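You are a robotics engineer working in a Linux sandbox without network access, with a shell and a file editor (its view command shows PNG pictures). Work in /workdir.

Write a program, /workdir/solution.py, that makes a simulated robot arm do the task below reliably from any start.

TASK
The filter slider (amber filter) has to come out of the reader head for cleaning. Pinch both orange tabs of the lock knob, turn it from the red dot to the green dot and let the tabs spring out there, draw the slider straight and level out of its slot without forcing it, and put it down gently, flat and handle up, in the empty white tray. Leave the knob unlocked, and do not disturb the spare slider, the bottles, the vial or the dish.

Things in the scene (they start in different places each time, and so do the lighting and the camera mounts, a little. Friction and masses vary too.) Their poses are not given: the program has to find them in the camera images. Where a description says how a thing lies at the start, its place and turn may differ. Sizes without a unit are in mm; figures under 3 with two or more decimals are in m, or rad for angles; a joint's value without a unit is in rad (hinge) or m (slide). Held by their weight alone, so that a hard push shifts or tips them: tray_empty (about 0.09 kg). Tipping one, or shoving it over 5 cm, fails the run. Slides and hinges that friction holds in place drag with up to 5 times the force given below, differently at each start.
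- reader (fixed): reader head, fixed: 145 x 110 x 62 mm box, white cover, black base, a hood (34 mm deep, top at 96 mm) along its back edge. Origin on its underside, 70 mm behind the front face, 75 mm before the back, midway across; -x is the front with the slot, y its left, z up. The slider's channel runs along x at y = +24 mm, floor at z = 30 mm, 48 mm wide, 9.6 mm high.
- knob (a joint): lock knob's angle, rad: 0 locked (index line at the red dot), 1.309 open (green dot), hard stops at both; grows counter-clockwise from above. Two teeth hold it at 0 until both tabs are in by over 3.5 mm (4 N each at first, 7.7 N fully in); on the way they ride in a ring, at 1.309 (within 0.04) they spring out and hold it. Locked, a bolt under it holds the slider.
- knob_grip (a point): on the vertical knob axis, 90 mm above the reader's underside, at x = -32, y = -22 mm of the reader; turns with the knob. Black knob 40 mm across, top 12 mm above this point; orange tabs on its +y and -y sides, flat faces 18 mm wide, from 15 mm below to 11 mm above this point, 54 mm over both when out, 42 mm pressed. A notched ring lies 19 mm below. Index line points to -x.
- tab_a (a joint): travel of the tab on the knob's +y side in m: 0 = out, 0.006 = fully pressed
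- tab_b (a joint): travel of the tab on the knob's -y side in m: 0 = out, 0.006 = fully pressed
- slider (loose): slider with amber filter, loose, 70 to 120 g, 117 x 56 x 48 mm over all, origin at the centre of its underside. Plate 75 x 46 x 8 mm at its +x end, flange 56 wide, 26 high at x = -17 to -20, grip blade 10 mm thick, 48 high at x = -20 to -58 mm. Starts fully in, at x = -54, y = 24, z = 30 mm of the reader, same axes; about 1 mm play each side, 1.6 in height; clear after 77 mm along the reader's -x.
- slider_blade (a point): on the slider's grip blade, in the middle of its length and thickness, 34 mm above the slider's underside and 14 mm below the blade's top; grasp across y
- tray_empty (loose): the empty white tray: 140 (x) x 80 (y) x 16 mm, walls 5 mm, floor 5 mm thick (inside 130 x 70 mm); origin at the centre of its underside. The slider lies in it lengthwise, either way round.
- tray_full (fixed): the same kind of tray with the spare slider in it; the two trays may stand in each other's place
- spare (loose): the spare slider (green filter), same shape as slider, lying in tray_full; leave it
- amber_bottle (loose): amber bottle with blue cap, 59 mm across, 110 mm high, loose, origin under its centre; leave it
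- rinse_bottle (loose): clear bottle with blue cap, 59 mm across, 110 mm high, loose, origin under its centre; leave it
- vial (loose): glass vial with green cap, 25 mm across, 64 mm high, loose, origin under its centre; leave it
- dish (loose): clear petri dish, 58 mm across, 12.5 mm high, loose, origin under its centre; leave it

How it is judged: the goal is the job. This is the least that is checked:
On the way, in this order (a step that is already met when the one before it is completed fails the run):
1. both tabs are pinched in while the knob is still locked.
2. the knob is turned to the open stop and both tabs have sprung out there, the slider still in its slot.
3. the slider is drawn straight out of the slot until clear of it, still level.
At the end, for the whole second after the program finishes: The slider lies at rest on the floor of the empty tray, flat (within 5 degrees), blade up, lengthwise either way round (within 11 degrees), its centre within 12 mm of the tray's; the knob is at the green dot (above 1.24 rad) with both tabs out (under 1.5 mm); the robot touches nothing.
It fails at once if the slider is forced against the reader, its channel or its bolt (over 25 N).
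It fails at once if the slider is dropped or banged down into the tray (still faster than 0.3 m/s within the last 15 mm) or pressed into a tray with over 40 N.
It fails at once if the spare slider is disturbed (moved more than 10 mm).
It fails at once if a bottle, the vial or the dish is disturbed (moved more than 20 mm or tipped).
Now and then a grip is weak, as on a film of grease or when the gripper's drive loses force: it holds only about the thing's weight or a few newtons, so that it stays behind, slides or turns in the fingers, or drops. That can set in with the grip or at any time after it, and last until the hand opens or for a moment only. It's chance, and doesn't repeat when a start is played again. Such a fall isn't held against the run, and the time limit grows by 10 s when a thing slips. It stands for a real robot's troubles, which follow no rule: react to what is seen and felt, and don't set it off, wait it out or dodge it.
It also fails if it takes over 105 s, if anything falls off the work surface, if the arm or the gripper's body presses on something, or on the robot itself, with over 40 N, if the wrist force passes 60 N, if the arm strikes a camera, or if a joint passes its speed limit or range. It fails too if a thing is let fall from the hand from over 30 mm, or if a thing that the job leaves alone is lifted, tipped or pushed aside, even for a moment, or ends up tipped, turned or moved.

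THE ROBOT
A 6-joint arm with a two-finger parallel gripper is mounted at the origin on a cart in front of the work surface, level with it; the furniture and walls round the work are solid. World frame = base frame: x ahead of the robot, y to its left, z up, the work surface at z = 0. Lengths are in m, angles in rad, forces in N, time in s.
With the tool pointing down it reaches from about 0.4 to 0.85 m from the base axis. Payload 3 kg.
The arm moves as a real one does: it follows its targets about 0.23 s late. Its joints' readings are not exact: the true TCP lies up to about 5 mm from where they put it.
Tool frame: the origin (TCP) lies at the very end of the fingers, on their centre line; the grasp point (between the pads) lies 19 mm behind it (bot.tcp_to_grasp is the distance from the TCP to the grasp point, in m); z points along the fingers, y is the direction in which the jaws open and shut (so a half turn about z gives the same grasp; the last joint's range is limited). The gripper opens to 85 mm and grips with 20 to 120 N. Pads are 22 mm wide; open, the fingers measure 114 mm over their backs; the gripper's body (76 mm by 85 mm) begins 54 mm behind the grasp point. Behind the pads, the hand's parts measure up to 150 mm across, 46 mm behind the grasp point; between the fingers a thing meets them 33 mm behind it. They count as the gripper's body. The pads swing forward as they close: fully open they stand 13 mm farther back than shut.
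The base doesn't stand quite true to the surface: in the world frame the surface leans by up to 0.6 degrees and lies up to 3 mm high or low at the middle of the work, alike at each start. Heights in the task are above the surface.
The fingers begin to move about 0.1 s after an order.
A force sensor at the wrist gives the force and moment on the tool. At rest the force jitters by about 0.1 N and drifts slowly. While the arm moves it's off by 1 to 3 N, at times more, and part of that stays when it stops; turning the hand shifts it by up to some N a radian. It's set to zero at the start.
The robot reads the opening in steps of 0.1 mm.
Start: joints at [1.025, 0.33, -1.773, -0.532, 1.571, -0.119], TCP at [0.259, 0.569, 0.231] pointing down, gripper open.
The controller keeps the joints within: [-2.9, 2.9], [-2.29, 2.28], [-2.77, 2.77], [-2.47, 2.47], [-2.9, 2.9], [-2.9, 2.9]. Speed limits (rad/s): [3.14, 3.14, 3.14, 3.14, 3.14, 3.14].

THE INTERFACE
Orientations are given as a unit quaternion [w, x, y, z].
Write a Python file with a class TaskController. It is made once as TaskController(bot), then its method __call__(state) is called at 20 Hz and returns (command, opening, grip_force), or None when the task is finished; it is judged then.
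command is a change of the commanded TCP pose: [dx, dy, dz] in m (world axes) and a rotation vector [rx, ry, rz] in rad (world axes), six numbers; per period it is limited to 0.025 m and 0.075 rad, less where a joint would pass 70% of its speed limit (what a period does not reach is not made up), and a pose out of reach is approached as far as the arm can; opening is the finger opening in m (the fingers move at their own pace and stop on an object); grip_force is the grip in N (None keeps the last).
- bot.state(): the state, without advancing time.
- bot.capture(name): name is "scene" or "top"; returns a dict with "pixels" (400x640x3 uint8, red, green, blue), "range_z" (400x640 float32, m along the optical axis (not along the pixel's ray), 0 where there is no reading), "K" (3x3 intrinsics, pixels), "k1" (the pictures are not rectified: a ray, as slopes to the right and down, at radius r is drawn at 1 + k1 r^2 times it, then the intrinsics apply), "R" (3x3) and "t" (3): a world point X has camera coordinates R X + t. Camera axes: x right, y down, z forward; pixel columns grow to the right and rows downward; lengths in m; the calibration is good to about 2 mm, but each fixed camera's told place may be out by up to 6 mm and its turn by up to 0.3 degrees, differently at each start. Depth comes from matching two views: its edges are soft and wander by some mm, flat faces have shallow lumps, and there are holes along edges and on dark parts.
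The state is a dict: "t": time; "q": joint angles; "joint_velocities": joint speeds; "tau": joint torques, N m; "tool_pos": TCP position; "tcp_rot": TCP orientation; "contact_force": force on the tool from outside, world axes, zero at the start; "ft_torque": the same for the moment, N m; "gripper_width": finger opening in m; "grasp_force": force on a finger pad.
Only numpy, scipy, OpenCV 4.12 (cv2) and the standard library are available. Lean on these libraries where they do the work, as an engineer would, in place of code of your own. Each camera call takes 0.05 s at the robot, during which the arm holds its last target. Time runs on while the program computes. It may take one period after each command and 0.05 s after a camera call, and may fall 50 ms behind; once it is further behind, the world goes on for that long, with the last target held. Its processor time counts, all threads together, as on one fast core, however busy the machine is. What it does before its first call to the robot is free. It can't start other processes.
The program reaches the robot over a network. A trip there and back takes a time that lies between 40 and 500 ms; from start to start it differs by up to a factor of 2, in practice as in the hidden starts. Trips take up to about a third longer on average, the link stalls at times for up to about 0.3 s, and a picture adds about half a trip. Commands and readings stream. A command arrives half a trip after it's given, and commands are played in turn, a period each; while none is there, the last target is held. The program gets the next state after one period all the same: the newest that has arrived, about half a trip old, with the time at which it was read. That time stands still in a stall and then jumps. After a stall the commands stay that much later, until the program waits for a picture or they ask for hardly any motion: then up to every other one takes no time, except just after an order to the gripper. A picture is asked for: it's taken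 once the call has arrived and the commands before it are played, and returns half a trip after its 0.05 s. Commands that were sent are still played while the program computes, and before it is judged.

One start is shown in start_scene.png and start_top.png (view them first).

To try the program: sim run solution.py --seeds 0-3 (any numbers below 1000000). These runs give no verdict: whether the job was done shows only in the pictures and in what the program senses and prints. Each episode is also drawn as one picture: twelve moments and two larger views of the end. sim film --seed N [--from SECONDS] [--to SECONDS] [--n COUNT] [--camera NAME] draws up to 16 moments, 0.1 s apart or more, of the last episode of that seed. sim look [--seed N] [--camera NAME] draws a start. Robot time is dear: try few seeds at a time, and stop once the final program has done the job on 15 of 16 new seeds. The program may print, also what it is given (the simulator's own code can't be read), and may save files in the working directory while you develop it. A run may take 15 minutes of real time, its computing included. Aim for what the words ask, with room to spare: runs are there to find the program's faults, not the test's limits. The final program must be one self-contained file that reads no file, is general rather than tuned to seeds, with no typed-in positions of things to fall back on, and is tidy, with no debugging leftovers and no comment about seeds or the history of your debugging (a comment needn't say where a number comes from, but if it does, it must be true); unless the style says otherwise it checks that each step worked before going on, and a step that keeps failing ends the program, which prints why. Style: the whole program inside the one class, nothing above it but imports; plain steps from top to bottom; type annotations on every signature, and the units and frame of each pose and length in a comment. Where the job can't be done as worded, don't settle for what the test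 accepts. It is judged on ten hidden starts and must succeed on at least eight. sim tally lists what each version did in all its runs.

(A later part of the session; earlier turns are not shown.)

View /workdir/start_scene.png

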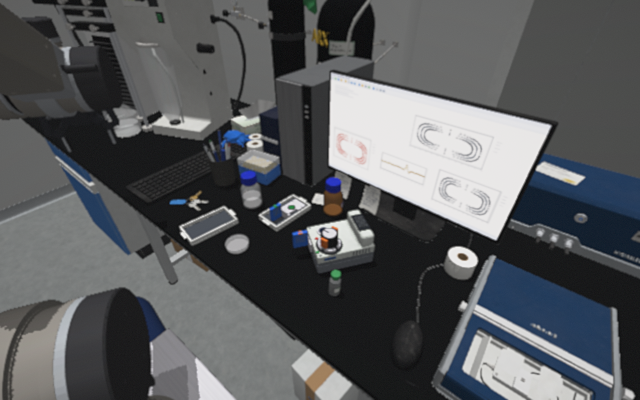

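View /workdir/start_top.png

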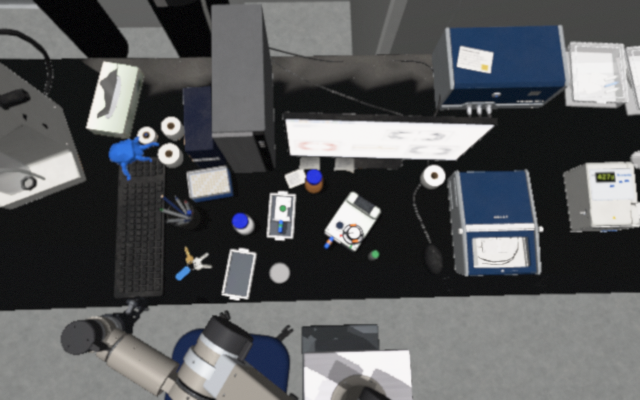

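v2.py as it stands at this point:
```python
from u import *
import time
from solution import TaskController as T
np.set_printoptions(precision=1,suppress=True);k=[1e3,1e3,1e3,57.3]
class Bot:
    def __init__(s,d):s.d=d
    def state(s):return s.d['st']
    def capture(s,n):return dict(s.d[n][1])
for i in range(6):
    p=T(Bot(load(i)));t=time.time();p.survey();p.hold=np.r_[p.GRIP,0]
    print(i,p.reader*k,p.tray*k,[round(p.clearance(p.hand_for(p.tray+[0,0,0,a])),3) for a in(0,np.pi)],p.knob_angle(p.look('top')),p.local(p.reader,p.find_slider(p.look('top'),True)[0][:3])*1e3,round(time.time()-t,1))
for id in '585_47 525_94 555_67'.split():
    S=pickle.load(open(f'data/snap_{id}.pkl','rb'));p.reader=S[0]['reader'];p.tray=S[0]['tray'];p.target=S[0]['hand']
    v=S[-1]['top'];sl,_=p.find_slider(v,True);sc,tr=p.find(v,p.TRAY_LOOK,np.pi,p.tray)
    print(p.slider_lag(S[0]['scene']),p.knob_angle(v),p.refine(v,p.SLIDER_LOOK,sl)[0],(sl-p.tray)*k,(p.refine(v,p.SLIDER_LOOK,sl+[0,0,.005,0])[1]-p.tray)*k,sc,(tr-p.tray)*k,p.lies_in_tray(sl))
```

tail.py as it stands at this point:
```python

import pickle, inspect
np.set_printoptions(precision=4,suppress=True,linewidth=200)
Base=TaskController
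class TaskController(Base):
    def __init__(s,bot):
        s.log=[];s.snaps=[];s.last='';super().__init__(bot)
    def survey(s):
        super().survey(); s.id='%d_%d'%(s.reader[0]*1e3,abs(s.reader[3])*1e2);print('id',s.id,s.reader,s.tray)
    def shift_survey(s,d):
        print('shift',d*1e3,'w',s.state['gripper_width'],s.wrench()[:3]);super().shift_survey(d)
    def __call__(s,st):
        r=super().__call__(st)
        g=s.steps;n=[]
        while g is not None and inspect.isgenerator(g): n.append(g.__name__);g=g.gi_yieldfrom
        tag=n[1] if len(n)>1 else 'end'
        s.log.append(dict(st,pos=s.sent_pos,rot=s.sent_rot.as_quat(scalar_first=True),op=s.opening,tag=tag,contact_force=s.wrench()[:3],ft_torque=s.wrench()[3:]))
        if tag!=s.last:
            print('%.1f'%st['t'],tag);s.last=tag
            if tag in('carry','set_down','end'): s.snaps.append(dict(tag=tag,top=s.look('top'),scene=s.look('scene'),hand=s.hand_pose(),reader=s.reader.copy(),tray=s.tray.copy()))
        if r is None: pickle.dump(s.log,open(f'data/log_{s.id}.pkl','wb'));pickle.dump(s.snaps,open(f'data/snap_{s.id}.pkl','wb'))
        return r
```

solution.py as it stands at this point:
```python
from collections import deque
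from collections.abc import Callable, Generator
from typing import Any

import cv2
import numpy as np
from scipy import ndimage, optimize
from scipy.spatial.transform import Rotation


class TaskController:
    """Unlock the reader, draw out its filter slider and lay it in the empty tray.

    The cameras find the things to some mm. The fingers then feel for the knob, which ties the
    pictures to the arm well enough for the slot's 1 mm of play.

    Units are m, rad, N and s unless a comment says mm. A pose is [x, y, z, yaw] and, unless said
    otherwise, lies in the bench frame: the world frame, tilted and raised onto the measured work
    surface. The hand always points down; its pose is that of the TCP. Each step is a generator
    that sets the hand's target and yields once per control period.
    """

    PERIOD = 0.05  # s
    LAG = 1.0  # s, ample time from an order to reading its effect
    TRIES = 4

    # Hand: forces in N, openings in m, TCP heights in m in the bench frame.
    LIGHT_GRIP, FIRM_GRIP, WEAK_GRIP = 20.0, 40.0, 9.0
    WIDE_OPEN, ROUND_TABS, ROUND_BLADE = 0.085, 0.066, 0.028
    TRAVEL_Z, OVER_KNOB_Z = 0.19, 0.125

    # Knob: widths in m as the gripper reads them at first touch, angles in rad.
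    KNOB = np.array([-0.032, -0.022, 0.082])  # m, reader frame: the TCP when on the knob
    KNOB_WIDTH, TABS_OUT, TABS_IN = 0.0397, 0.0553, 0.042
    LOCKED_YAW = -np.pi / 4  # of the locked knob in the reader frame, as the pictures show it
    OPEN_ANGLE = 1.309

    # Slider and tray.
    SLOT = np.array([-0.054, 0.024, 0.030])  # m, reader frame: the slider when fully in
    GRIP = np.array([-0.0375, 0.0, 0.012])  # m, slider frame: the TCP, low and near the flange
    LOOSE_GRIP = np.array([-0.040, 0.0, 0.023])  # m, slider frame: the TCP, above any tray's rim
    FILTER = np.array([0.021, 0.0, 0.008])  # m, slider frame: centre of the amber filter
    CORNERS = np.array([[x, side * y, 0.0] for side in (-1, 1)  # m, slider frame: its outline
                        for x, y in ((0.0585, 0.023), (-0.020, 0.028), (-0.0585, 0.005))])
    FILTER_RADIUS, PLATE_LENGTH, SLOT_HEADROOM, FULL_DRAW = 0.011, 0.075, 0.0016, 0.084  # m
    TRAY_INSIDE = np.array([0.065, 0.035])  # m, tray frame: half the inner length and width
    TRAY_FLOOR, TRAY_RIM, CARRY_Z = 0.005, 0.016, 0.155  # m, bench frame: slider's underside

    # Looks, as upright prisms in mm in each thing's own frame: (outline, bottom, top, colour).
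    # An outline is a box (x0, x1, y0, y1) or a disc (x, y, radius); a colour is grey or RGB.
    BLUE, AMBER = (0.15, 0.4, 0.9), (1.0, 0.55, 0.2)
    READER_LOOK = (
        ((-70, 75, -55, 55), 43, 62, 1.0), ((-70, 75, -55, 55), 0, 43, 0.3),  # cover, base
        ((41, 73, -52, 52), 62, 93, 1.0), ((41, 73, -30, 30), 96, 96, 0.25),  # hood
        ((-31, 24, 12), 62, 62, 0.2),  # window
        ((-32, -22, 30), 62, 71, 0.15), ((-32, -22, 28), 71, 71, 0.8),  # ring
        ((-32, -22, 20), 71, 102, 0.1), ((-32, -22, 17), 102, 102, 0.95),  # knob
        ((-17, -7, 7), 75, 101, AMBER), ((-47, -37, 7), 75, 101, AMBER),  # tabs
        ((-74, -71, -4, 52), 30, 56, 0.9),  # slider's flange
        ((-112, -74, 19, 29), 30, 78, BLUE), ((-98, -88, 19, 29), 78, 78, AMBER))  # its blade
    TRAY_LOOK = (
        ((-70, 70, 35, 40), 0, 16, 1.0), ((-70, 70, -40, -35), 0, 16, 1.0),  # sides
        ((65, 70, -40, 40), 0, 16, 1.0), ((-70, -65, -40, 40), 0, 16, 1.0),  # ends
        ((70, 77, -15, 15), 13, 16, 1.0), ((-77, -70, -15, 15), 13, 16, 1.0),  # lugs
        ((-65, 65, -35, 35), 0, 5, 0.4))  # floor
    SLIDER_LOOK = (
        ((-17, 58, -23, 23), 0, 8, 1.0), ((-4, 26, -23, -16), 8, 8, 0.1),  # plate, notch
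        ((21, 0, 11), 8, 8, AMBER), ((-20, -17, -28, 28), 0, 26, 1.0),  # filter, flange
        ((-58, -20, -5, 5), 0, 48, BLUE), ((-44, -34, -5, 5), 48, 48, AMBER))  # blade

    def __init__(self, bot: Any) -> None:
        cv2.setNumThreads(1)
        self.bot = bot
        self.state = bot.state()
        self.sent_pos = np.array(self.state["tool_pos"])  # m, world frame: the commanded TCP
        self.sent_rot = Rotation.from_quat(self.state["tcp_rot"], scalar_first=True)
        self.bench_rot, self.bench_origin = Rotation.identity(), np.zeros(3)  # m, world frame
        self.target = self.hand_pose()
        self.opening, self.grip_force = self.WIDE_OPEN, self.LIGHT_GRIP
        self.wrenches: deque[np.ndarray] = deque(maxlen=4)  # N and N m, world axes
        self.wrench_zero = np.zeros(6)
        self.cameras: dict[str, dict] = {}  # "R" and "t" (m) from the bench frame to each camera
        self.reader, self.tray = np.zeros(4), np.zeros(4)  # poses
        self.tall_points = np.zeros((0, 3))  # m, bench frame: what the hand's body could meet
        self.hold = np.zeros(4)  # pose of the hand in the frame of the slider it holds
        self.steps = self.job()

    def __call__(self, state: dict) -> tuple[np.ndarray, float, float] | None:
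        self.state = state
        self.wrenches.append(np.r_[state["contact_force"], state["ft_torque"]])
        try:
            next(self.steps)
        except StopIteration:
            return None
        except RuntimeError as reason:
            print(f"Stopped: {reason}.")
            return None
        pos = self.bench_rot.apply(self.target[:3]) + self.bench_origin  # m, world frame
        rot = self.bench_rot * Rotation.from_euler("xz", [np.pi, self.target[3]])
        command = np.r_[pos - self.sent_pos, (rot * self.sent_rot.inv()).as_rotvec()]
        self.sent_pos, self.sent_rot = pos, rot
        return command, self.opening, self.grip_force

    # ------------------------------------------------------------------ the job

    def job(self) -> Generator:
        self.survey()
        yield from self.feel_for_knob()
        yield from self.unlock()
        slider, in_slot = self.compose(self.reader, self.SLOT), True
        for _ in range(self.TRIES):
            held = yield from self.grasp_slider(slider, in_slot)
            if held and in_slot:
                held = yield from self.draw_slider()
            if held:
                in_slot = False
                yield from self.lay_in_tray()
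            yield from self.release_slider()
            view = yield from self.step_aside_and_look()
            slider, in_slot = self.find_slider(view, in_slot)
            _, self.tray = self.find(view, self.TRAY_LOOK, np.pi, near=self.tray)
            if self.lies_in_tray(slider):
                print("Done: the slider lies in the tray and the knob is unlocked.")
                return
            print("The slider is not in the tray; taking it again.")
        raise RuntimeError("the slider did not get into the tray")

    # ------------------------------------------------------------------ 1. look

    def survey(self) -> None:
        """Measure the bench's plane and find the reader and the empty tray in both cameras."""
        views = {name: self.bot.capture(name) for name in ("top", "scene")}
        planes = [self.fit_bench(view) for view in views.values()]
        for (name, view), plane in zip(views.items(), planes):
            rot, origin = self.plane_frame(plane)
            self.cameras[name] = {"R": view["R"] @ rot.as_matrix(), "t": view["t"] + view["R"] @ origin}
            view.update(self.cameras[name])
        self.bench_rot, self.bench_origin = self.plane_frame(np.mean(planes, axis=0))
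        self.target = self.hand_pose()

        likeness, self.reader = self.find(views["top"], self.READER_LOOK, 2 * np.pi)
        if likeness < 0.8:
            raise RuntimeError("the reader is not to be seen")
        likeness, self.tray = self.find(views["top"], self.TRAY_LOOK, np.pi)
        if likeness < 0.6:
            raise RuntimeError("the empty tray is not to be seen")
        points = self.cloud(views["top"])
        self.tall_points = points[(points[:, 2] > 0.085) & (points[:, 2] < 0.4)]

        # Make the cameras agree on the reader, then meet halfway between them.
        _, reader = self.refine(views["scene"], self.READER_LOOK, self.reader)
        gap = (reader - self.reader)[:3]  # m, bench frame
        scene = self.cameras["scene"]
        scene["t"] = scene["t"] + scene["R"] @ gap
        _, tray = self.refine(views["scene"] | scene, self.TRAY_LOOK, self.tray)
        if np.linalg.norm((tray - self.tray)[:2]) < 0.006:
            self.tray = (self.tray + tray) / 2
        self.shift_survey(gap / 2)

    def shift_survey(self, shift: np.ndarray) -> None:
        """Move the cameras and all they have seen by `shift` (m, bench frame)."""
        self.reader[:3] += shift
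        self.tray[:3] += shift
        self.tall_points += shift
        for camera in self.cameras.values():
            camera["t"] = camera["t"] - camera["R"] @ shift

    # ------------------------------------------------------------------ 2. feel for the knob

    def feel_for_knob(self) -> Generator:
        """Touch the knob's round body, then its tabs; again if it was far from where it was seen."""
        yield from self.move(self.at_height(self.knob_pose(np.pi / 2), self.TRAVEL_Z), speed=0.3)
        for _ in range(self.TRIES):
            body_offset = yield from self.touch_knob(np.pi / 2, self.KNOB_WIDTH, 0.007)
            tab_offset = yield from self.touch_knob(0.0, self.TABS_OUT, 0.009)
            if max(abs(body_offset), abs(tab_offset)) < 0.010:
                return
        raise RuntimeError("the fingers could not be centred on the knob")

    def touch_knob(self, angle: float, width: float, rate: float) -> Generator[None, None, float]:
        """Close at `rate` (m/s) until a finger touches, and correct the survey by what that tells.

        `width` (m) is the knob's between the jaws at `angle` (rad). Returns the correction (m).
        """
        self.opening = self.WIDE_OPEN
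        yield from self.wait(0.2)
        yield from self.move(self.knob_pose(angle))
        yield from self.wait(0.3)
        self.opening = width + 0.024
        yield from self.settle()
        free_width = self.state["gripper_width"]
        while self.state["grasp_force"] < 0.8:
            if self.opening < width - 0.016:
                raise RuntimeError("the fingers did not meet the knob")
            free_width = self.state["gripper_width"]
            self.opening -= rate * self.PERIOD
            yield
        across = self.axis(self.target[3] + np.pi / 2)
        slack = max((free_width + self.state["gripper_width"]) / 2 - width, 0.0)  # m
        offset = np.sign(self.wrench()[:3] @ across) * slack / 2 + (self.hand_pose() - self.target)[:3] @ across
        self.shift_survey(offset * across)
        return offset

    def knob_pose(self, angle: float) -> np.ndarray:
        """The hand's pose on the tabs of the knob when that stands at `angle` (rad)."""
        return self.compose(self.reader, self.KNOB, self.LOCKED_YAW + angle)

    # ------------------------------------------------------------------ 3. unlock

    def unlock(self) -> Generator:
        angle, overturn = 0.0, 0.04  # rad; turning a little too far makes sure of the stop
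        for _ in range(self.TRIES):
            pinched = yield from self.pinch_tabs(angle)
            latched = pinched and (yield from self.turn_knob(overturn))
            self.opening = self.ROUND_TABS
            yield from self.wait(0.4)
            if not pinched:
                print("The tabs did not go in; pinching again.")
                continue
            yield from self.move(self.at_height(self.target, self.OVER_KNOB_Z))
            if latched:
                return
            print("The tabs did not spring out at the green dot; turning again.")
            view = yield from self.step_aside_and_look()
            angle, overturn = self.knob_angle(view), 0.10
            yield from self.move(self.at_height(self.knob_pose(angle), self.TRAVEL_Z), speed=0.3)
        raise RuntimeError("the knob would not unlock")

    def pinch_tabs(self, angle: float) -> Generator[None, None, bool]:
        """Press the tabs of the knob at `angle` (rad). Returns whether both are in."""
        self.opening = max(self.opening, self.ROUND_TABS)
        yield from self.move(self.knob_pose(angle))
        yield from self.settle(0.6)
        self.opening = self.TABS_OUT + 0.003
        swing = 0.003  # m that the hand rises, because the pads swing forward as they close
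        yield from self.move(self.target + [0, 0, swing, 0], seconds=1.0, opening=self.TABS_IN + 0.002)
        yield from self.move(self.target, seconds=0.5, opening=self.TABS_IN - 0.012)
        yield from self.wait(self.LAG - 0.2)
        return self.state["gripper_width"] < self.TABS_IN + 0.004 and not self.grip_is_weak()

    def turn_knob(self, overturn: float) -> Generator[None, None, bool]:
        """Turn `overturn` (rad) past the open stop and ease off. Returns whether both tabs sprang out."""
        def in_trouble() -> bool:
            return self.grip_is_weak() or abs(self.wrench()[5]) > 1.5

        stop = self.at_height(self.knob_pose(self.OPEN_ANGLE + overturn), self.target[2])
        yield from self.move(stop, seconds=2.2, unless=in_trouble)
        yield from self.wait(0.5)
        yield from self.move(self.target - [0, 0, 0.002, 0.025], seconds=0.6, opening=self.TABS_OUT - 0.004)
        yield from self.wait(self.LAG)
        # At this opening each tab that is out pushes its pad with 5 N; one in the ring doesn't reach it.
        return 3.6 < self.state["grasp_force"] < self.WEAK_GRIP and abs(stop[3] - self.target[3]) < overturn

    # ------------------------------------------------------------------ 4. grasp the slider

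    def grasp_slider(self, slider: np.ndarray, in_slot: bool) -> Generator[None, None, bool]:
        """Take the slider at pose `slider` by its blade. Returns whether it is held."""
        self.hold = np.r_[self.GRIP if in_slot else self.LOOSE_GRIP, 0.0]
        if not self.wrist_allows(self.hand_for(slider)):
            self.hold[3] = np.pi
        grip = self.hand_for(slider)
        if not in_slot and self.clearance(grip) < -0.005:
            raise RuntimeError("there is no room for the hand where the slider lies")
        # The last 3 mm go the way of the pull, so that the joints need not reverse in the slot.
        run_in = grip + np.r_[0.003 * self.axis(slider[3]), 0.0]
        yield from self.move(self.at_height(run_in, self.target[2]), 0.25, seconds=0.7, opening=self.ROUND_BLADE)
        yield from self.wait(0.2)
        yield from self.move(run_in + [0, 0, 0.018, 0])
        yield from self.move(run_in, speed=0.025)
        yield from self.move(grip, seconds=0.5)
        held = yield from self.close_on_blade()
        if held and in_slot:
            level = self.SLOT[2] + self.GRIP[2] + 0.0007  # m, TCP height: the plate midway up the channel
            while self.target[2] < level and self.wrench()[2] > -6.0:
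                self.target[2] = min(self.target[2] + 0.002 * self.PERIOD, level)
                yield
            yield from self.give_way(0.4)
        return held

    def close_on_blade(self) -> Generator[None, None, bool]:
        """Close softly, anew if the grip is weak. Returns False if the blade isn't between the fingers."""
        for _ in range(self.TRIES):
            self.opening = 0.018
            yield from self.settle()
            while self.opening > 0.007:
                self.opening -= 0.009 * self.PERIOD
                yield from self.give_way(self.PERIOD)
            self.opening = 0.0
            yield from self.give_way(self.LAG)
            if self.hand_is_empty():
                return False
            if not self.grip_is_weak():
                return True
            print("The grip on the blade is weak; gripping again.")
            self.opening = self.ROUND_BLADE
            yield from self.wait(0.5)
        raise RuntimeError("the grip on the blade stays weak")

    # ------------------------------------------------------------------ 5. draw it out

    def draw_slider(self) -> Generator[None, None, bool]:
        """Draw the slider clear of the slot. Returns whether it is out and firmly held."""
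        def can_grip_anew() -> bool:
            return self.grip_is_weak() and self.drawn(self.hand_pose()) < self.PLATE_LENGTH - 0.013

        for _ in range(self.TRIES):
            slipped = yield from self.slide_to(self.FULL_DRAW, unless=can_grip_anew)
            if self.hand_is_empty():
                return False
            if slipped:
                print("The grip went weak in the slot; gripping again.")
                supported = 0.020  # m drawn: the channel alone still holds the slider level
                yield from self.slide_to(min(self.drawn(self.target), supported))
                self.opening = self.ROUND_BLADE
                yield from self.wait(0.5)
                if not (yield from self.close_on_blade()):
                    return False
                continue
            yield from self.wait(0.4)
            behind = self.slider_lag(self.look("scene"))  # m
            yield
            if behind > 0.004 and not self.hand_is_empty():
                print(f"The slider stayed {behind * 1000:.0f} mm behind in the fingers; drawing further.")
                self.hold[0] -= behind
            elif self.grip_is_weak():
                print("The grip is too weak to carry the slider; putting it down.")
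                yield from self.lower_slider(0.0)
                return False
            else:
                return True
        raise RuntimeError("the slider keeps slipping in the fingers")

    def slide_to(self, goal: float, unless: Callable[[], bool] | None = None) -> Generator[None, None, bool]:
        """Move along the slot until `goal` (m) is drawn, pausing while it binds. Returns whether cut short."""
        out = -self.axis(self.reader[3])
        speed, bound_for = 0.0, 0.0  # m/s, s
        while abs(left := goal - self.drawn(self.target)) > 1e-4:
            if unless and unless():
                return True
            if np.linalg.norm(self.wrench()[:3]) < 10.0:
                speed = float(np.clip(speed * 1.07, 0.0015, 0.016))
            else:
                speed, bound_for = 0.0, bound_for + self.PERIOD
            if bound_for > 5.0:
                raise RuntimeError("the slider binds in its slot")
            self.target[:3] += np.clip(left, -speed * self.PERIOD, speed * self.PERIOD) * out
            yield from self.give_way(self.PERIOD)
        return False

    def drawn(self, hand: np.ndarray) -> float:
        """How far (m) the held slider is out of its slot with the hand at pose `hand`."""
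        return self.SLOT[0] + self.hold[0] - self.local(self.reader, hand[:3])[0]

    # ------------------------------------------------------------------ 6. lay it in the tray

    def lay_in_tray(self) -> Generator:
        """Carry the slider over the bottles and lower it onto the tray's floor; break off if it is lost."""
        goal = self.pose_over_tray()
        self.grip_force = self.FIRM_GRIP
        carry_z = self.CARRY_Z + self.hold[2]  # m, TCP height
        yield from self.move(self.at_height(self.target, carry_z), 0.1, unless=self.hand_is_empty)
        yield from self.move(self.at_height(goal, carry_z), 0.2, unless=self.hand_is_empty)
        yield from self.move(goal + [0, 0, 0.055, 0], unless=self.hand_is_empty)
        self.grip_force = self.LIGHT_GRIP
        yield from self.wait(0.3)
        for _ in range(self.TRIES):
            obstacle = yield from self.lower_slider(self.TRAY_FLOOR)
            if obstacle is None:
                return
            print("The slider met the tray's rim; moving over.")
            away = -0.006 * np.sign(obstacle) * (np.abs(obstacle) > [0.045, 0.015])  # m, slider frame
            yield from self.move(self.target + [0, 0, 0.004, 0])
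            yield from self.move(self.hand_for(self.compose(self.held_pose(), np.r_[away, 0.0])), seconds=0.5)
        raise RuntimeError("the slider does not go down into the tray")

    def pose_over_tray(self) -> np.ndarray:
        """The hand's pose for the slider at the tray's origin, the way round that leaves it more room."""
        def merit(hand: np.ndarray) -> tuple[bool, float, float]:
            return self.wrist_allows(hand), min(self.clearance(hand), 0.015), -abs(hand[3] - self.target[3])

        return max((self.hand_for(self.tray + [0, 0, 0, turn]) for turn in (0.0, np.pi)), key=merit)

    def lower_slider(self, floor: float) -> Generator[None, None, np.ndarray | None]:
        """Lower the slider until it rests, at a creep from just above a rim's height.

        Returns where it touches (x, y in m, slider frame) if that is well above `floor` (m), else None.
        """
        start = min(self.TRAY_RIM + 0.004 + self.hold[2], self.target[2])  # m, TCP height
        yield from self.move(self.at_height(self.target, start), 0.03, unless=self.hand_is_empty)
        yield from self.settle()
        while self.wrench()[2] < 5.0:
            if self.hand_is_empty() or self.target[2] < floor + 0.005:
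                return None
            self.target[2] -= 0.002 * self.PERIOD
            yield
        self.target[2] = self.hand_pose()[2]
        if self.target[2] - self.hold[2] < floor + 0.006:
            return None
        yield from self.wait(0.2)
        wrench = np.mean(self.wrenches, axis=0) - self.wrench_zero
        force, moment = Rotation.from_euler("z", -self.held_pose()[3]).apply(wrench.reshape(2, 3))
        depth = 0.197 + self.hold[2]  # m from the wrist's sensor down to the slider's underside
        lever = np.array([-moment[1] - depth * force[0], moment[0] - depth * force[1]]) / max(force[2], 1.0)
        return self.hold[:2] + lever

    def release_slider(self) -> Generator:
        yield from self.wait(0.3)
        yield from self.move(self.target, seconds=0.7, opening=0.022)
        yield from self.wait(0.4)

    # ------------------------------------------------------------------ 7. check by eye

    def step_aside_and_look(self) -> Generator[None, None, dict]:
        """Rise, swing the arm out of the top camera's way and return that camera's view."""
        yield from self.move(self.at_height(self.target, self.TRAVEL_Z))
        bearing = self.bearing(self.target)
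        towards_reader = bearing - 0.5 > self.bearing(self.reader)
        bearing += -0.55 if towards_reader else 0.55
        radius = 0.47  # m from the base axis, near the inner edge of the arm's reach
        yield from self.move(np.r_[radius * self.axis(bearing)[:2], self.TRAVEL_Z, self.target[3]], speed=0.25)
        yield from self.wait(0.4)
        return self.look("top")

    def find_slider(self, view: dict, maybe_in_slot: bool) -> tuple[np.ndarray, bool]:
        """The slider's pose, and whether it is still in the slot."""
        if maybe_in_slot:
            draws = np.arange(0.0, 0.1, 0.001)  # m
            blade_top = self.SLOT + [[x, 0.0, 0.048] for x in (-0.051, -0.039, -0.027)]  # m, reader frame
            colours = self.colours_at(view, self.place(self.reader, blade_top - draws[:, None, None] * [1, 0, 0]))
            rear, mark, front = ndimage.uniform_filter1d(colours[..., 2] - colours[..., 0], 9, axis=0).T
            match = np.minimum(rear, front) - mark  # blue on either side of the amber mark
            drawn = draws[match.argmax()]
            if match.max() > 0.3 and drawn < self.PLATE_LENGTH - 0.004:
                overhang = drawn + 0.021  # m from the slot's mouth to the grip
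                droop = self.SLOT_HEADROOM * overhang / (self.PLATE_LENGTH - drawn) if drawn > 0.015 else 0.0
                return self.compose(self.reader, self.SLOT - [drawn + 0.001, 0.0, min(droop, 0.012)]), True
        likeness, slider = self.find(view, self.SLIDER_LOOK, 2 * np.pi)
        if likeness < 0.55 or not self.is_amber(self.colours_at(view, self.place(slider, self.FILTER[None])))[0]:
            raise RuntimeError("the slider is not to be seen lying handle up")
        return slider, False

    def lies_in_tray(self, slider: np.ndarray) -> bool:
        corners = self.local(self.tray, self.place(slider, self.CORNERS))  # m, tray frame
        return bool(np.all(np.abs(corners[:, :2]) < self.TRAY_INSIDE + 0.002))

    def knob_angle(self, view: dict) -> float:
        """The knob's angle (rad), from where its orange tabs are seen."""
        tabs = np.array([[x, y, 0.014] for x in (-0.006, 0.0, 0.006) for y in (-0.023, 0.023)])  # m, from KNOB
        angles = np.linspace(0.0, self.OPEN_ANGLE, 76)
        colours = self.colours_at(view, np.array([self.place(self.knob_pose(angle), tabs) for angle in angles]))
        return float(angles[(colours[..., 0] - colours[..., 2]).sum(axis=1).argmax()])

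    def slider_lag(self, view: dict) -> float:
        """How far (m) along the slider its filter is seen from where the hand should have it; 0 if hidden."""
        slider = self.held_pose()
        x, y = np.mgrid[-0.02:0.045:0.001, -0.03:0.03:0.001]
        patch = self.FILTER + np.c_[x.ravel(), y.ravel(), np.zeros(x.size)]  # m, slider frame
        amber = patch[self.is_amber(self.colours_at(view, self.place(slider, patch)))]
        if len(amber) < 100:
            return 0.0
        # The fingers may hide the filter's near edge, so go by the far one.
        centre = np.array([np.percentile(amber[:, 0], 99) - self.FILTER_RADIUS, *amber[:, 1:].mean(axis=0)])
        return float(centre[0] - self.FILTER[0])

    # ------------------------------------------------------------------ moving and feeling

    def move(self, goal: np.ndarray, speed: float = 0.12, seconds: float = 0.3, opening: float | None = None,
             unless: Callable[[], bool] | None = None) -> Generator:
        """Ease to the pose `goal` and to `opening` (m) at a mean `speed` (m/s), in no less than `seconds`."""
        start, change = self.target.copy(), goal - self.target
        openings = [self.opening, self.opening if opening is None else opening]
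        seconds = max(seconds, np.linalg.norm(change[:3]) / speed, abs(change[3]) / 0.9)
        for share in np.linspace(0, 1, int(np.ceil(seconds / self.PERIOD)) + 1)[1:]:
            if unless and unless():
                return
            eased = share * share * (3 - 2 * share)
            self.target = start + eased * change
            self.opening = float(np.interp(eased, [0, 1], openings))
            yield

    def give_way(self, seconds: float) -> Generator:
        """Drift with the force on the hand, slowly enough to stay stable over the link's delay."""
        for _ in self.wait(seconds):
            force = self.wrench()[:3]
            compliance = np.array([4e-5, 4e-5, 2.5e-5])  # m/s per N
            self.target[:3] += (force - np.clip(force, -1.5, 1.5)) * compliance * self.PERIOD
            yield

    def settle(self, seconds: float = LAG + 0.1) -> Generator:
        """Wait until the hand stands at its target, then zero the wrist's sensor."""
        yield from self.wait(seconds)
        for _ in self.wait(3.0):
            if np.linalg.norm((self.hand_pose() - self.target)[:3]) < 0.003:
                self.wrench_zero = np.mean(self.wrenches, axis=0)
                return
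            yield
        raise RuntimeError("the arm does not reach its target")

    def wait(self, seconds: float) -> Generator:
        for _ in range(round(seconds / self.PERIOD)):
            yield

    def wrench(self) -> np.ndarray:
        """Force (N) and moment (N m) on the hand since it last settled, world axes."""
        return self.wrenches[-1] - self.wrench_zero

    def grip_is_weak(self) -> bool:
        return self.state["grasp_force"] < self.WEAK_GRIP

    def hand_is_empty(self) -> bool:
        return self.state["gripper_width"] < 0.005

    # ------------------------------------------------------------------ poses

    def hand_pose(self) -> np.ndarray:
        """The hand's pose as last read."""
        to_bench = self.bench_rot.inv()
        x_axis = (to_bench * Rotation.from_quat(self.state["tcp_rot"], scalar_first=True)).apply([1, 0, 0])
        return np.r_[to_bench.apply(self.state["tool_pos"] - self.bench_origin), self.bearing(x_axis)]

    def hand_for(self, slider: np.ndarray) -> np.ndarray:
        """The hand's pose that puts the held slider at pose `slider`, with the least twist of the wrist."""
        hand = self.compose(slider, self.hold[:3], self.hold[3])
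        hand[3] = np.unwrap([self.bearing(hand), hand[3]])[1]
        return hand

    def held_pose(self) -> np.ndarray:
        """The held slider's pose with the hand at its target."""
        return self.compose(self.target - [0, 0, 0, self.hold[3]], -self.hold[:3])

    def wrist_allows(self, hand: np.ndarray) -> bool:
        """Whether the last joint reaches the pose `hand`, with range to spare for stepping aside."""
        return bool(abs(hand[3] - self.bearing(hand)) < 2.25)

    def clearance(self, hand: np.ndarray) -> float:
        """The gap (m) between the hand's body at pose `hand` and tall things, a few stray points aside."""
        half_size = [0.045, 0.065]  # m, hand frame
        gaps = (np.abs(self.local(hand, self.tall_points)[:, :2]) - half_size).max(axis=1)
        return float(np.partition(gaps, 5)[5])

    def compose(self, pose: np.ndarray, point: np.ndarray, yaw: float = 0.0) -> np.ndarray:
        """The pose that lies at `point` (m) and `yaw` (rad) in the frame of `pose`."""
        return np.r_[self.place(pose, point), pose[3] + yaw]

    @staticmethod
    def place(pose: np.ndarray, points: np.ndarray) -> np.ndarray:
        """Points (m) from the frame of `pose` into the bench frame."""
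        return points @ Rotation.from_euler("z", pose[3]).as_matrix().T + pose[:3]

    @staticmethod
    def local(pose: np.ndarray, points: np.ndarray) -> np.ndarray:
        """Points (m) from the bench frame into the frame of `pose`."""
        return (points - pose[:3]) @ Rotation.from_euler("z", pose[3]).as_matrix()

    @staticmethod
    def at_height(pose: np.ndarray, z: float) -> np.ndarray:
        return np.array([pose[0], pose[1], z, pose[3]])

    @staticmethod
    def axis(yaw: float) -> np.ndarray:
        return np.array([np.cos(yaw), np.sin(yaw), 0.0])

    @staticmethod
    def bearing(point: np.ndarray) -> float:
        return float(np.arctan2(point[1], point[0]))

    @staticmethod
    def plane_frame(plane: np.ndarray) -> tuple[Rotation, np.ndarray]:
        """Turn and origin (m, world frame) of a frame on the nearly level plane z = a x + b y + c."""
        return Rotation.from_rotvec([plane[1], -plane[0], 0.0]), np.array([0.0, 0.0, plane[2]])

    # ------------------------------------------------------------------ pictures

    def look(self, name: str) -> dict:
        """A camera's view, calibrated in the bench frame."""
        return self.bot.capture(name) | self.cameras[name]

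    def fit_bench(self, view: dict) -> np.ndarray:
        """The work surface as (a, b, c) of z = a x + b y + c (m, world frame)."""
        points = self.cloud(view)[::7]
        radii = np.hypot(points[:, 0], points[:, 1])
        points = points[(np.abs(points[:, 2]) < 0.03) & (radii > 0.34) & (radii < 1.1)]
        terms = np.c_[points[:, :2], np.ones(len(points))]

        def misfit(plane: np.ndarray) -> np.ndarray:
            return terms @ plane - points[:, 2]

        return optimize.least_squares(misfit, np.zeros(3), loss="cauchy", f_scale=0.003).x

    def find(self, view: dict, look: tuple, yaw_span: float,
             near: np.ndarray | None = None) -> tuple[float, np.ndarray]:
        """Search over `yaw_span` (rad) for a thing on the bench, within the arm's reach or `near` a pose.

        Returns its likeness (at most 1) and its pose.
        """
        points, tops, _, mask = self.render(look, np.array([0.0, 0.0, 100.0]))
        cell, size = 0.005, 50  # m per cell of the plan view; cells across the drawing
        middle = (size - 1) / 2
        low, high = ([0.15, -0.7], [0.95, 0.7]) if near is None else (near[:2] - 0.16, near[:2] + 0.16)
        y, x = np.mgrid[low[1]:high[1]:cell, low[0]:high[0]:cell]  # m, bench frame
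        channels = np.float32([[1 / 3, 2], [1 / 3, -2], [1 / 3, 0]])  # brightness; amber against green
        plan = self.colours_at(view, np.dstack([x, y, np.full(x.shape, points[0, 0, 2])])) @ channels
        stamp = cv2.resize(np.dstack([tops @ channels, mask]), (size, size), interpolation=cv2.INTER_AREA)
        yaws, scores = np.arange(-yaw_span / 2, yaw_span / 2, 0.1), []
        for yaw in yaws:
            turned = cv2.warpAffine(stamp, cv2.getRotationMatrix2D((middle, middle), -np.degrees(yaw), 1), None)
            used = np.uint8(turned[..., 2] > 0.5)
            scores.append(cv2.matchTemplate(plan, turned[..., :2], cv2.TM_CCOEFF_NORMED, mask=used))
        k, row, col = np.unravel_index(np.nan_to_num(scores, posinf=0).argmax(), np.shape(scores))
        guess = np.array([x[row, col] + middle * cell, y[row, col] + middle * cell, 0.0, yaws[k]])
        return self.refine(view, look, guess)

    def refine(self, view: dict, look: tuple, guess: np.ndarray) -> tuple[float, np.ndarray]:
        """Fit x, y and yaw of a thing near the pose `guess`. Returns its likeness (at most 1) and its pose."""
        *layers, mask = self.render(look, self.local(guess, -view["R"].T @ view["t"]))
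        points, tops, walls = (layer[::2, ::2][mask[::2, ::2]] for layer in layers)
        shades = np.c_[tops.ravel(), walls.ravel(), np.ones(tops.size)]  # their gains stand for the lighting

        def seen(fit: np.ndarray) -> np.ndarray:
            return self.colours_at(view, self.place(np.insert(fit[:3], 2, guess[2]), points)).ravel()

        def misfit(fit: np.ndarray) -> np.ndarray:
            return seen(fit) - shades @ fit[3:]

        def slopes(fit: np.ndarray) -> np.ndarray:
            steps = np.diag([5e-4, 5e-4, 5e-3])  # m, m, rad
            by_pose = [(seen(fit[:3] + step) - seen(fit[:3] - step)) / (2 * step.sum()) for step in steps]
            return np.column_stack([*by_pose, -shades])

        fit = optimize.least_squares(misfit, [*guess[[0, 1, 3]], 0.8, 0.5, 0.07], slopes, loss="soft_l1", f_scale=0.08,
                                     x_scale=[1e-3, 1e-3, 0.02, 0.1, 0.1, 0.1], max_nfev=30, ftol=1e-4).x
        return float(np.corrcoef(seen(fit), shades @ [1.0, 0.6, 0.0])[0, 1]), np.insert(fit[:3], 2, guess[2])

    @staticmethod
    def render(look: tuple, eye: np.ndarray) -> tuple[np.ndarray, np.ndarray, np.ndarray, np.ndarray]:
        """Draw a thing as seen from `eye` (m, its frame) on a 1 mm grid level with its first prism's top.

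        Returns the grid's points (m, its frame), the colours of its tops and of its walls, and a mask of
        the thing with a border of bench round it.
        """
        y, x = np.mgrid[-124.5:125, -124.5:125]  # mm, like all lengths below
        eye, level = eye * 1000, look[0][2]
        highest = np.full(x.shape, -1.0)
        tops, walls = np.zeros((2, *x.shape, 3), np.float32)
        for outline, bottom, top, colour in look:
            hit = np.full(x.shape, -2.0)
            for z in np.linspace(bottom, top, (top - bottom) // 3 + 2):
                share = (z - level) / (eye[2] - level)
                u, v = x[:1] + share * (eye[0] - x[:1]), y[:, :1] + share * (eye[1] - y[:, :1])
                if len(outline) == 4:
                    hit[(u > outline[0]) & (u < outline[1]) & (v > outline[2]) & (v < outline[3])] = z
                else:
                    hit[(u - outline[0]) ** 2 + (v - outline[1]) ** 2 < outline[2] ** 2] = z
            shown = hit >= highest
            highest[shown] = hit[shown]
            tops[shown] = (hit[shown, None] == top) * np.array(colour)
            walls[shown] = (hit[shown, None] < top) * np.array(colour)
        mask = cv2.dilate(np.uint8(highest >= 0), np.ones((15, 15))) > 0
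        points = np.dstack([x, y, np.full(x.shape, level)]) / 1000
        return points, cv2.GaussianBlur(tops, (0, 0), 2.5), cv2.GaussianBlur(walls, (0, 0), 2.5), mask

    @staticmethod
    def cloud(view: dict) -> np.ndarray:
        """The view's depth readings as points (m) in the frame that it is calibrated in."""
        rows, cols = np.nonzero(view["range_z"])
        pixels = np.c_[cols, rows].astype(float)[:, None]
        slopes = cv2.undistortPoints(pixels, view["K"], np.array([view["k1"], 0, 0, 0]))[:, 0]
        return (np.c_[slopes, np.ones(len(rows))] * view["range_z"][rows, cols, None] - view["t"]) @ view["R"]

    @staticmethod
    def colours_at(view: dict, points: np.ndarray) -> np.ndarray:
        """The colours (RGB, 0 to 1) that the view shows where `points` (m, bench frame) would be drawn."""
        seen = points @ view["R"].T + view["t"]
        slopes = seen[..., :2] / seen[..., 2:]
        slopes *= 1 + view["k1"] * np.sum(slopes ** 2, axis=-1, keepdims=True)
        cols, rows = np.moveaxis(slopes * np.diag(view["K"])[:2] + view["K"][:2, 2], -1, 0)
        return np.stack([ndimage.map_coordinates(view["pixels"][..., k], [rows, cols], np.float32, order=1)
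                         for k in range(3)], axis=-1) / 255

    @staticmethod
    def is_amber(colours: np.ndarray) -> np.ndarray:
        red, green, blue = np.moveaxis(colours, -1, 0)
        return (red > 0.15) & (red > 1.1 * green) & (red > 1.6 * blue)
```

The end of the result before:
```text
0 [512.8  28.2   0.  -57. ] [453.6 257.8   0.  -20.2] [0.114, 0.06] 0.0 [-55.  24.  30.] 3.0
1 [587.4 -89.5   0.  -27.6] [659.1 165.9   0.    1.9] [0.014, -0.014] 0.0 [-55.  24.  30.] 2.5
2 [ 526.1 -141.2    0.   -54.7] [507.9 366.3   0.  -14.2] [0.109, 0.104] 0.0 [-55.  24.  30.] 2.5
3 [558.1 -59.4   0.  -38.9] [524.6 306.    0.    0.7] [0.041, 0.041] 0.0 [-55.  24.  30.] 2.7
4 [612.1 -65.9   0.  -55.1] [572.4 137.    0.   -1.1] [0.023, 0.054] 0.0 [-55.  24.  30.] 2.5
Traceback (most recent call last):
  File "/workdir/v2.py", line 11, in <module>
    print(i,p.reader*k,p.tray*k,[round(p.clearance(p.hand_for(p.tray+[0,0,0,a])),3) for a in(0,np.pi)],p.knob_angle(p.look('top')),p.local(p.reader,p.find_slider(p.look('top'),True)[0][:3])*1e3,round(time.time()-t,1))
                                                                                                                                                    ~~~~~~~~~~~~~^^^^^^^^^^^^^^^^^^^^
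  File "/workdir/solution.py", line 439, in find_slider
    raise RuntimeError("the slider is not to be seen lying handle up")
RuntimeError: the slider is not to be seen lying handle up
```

```bash
cd /workdir; cat > ed.py <<'E'
s=open('solution.py').read()
def r(a,b):
    global s
    assert s.count(a)==1,a
    s=s.replace(a,b)
r('''            blade_top = self.SLOT + [[x, 0.0, 0.048] for x in (-0.051, -0.039, -0.027)]  # m, reader frame
''','''            # Spots on either side of each end of the blade's blue top (m, reader frame).
            spots = self.SLOT + [[x, 0.0, 0.048] for x in (-0.063, -0.053, -0.025, -0.015)]
''')
r("blade_top - draws","spots - draws")
r('''            rear, mark, front = ndimage.uniform_filter1d(colours[..., 2] - colours[..., 0], 9, axis=0).T
            match = np.minimum(rear, front) - mark  # blue on either side of the amber mark
''','''            blue = ndimage.uniform_filter1d(colours[..., 2] - colours[..., 0], 9, axis=0).clip(0)
            match = blue[:, [1, 2]].min(axis=1) - blue[:, [0, 3]].mean(axis=1)
''')
r("match.max() > 0.3","match.max() > 0.15")
r('''where the hand should have it; 0 if hidden."""''','''where the hand should have it.

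        0 if the filter is hidden, or off to the side, as it seems when the slider has tilted.
        """''')
r("if len(amber) < 100:","if len(amber) < 100 or abs(amber[:, 1].mean()) > 0.008:")
r('''        centre = np.array([np.percentile(amber[:, 0], 99) - self.FILTER_RADIUS, *amber[:, 1:].mean(axis=0)])
        return float(centre[0] - self.FILTER[0])''','''        return float(np.percentile(amber[:, 0], 98) - self.FILTER_RADIUS - self.FILTER[0])''')
r('''            if behind > 0.004 and not self.hand_is_empty():
                print(f"The slider stayed {behind * 1000:.0f} mm behind in the fingers; drawing further.")''','''            if abs(behind) > 0.004 and not self.hand_is_empty():
                print(f"The slider has slid {behind * 1000:.0f} mm in the fingers; allowing for that.")''')
open('solution.py','w').write(s)
E
python3 ed.py; OPENBLAS_NUM_THREADS=1 python3 v2.py
cat > tail.py <<'E'

import pickle, inspect
np.set_printoptions(precision=1,suppress=True,linewidth=200);KK=np.array([1e3,1e3,1e3,57.3])
Base=TaskController
class TaskController(Base):
    def __init__(s,bot):
        s.log=[];s.snaps=[];s.last='';s.tl=[];s.pk={};s.id='none';super().__init__(bot)
    def survey(s):
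        super().survey(); s.id='%d_%d'%(s.reader[0]*1e3,abs(s.reader[3])*1e2);print('id',s.id,s.reader*KK,s.tray*KK);s.r0=s.reader.copy()
    def find(s,*a,**k):
        r=super().find(*a,**k);s.tl.append('L%.2f'%r[0]);return r
    def look(s,n):
        v=super().look(n);s.snaps.append(dict(n=n,v=v,hand=s.hand_pose(),reader=s.reader.copy(),tray=s.tray.copy()));return v
    def slider_lag(s,v):
        r=super().slider_lag(v);s.tl.append('lag%.1f'%(r*1e3));return r
    def pose_over_tray(s):
        r=super().pose_over_tray();s.tl.append('clr%.0f yaw%.0f'%(s.clearance(r)*1e3,r[3]*57.3));s.t0=s.tray.copy();return r
    def release_slider(s):
        s.tl.append('z%.1f'%((s.target[2]-s.hold[2])*1e3));yield from super().release_slider()
    def lies_in_tray(s,sl):
        print('in tray',s.local(s.tray,sl[:3])[:2]*1e3,'%.1f'%((sl[3]-s.tray[3])*57.3),'traymoved',(s.tray-getattr(s,'t0',s.tray))*KK,'felt',(s.reader-s.r0)[:2]*1e3);return super().lies_in_tray(sl)
    def fault(s,r,n): return r
    def __call__(s,st):
        r=super().__call__(st)
        g=s.steps;n=[]
        while g is not None and inspect.isgenerator(g): n.append(g.__name__);g=g.gi_yieldfrom
        tag=n[1] if len(n)>1 else 'end'
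        if r is not None: r=s.fault(r,n)
        s.log.append(dict(st,pos=s.sent_pos,rot=s.sent_rot.as_quat(scalar_first=True),op=s.opening,tag=tag,contact_force=s.wrench()[:3],ft_torque=s.wrench()[3:]))
        if tag!='grasp_slider' or st['grasp_force']>0: s.pk[tag[:6]]=max(s.pk.get(tag[:6],0),round(float(np.linalg.norm(s.wrench()[:3]))))
        if tag!=s.last: s.tl.append('%s@%.0f'%(tag[:6],st['t']));s.last=tag
        if r is None:
            print(*s.tl);print(s.pk)
            pickle.dump(s.log,open(f'data/log_{s.id}.pkl','wb'));pickle.dump(s.snaps,open(f'data/snap_{s.id}.pkl','wb'))
        return r
E
cat solution.py tail.py > dev.py; sim run dev.py --seeds 4-7
```

```text
0 [512.8  28.2   0.  -57. ] [453.6 257.8   0.  -20.2] [0.114, 0.06] 0.0 [-55.  24.  30.] 2.6
1 [587.4 -89.5   0.  -27.6] [659.1 165.9   0.    1.9] [0.014, -0.014] 0.0 [-55.  24.  30.] 2.7
2 [ 526.1 -141.2    0.   -54.7] [507.9 366.3   0.  -14.2] [0.109, 0.104] 0.0 [-55.  24.  30.] 2.7
3 [558.1 -59.4   0.  -38.9] [524.6 306.    0.    0.7] [0.041, 0.041] 0.0 [-55.  24.  30.] 2.7
4 [612.1 -65.9   0.  -55.1] [572.4 137.    0.   -1.1] [0.023, 0.054] 0.0 [-55.  24.  30.] 2.6
5 [555.8 -56.4   0.  -48.7] [479.9 370.6   0.  -10.5] [0.043, 0.039] 0.0 [-55.  24.  30.] 2.5
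0.0 1.0821066666666666 0.8609270915239001 [ 4.1 -2.   0.   1.4] [ 3.  -1.8  5.   0.8] 0.6409250018333178 [ 0.9 -0.   0.   0. ] True
-0.0018199999999999918 1.1868266666666665 0.8234615268612263 [ 5.6 -0.5  0.   0.4] [ 4.9 -1.3  5.   0.4] 0.6649568857895807 [-0.2  0.   0.   0. ] True
-0.002999999999999999 1.2042799999999998 0.8036508455200676 [ 3.8 -2.1  0.   0.3] [ 3.1 -2.8  5.   0.3] 0.726889268335745 [ 0.  -0.1  0.   0. ] True
seed 4: ran (69.07 s, 1.24 s of it while the program computed)
  peaks (forces smoothed over 0.04 s; joint_speed as a share of its limit): {'wrist_N': 27.62, 'joint_speed': 0.42}
  printed:
    id 612_96 [612.1 -65.9   0.  -55.1] [572.4 137.    0.   -1.1]
    The slider met the tray's rim; moving over.
    The slider met the tray's rim; moving over.
    The slider met the tray's rim; moving over.
    The slider met the tray's rim; moving over.
    Stopped: the slider does not go down into the tray.
    L0.98 L0.96 feel_f@0 unlock@16 grasp_@24 draw_s@31 lag-2.0 clr26 yaw-1 lay_in@39 end@67
    {'feel_f': 17, 'unlock': 31, 'grasp_': 3, 'draw_s': 3, 'lay_in': 23, 'end': 3}
seed 5: ran (60.92 s, 2.23 s of it while the program computed)
  peaks (forces smoothed over 0.04 s; joint_speed as a share of its limit): {'wrist_N': 27.69, 'joint_speed': 0.42}
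  printed:
    id 555_85 [555.9 -56.5   0.  -48.8] [480.  370.6   0.  -10.5]
    in tray [4.2 1.5] 1.2 traymoved [ 0.2 -0.1  0.  -0.3] felt [2.5 1.7]
    Done: the slider lies in the tray and the knob is unlocked.
    L0.97 L0.97 feel_f@0 unlock@17 grasp_@25 draw_s@32 lag0.0 clr43 yaw-11 lay_in@39 z5.9 releas@53 step_a@55 L0.81 L0.73 end@58
    {'feel_f': 28, 'unlock': 16, 'grasp_': 2, 'draw_s': 4, 'lay_in': 4, 'releas': 14, 'step_a': 2, 'end': 1}
seed 6: ran (60.29 s, 2.12 s of it while the program computed)
  peaks (forces smoothed over 0.04 s; joint_speed as a share of its limit): {'wrist_N': 23.72, 'joint_speed': 0.42}
  printed:
    id 500_79 [ 500.8 -108.     0.   -45.3] [450.  249.3   0.   14.1]
    in tray [ 3.5 -1.2] 0.9 traymoved [-1.1 -1.7  0.   0.1] felt [2.7 1.1]
    Done: the slider lies in the tray and the knob is unlocked.
    L0.97 L0.97 feel_f@0 unlock@17 grasp_@25 draw_s@32 lag1.0 clr71 yaw14 lay_in@39 z6.1 releas@53 step_a@54 L0.86 L0.70 end@57
    {'feel_f': 24, 'unlock': 16, 'grasp_': 5, 'draw_s': 5, 'lay_in': 6, 'releas': 18, 'step_a': 2, 'end': 2}
seed 7: ran (59.87 s, 2.07 s of it while the program computed)
  peaks (forces smoothed over 0.04 s; joint_speed as a share of its limit): {'wrist_N': 22.09, 'joint_speed': 0.4}
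  printed:
    id 569_87 [569.8 -50.9   0.  -50.1] [569.4 248.9   0.   -9. ]
    in tray [4.6 1.1] 0.8 traymoved [-2.7 -0.2  0.   0.3] felt [4.7 2.5]
    Done: the slider lies in the tray and the knob is unlocked.
    L0.97 L0.96 feel_f@0 unlock@16 grasp_@24 draw_s@31 lag1.0 clr14 yaw-9 lay_in@38 z5.2 releas@52 step_a@54 L0.84 L0.70 end@57
    {'feel_f': 16, 'unlock': 21, 'grasp_': 4, 'draw_s': 4, 'lay_in': 4, 'releas': 16, 'step_a': 3, 'end': 1}
seed 4 drawn, picture: /workdir/pics/film_16_4.png
seed 5 drawn, picture: /workdir/pics/film_16_5.png
seed 6 drawn, picture: /workdir/pics/film_16_6.png
seed 7 drawn, picture: /workdir/pics/film_16_7.png
4 run
```

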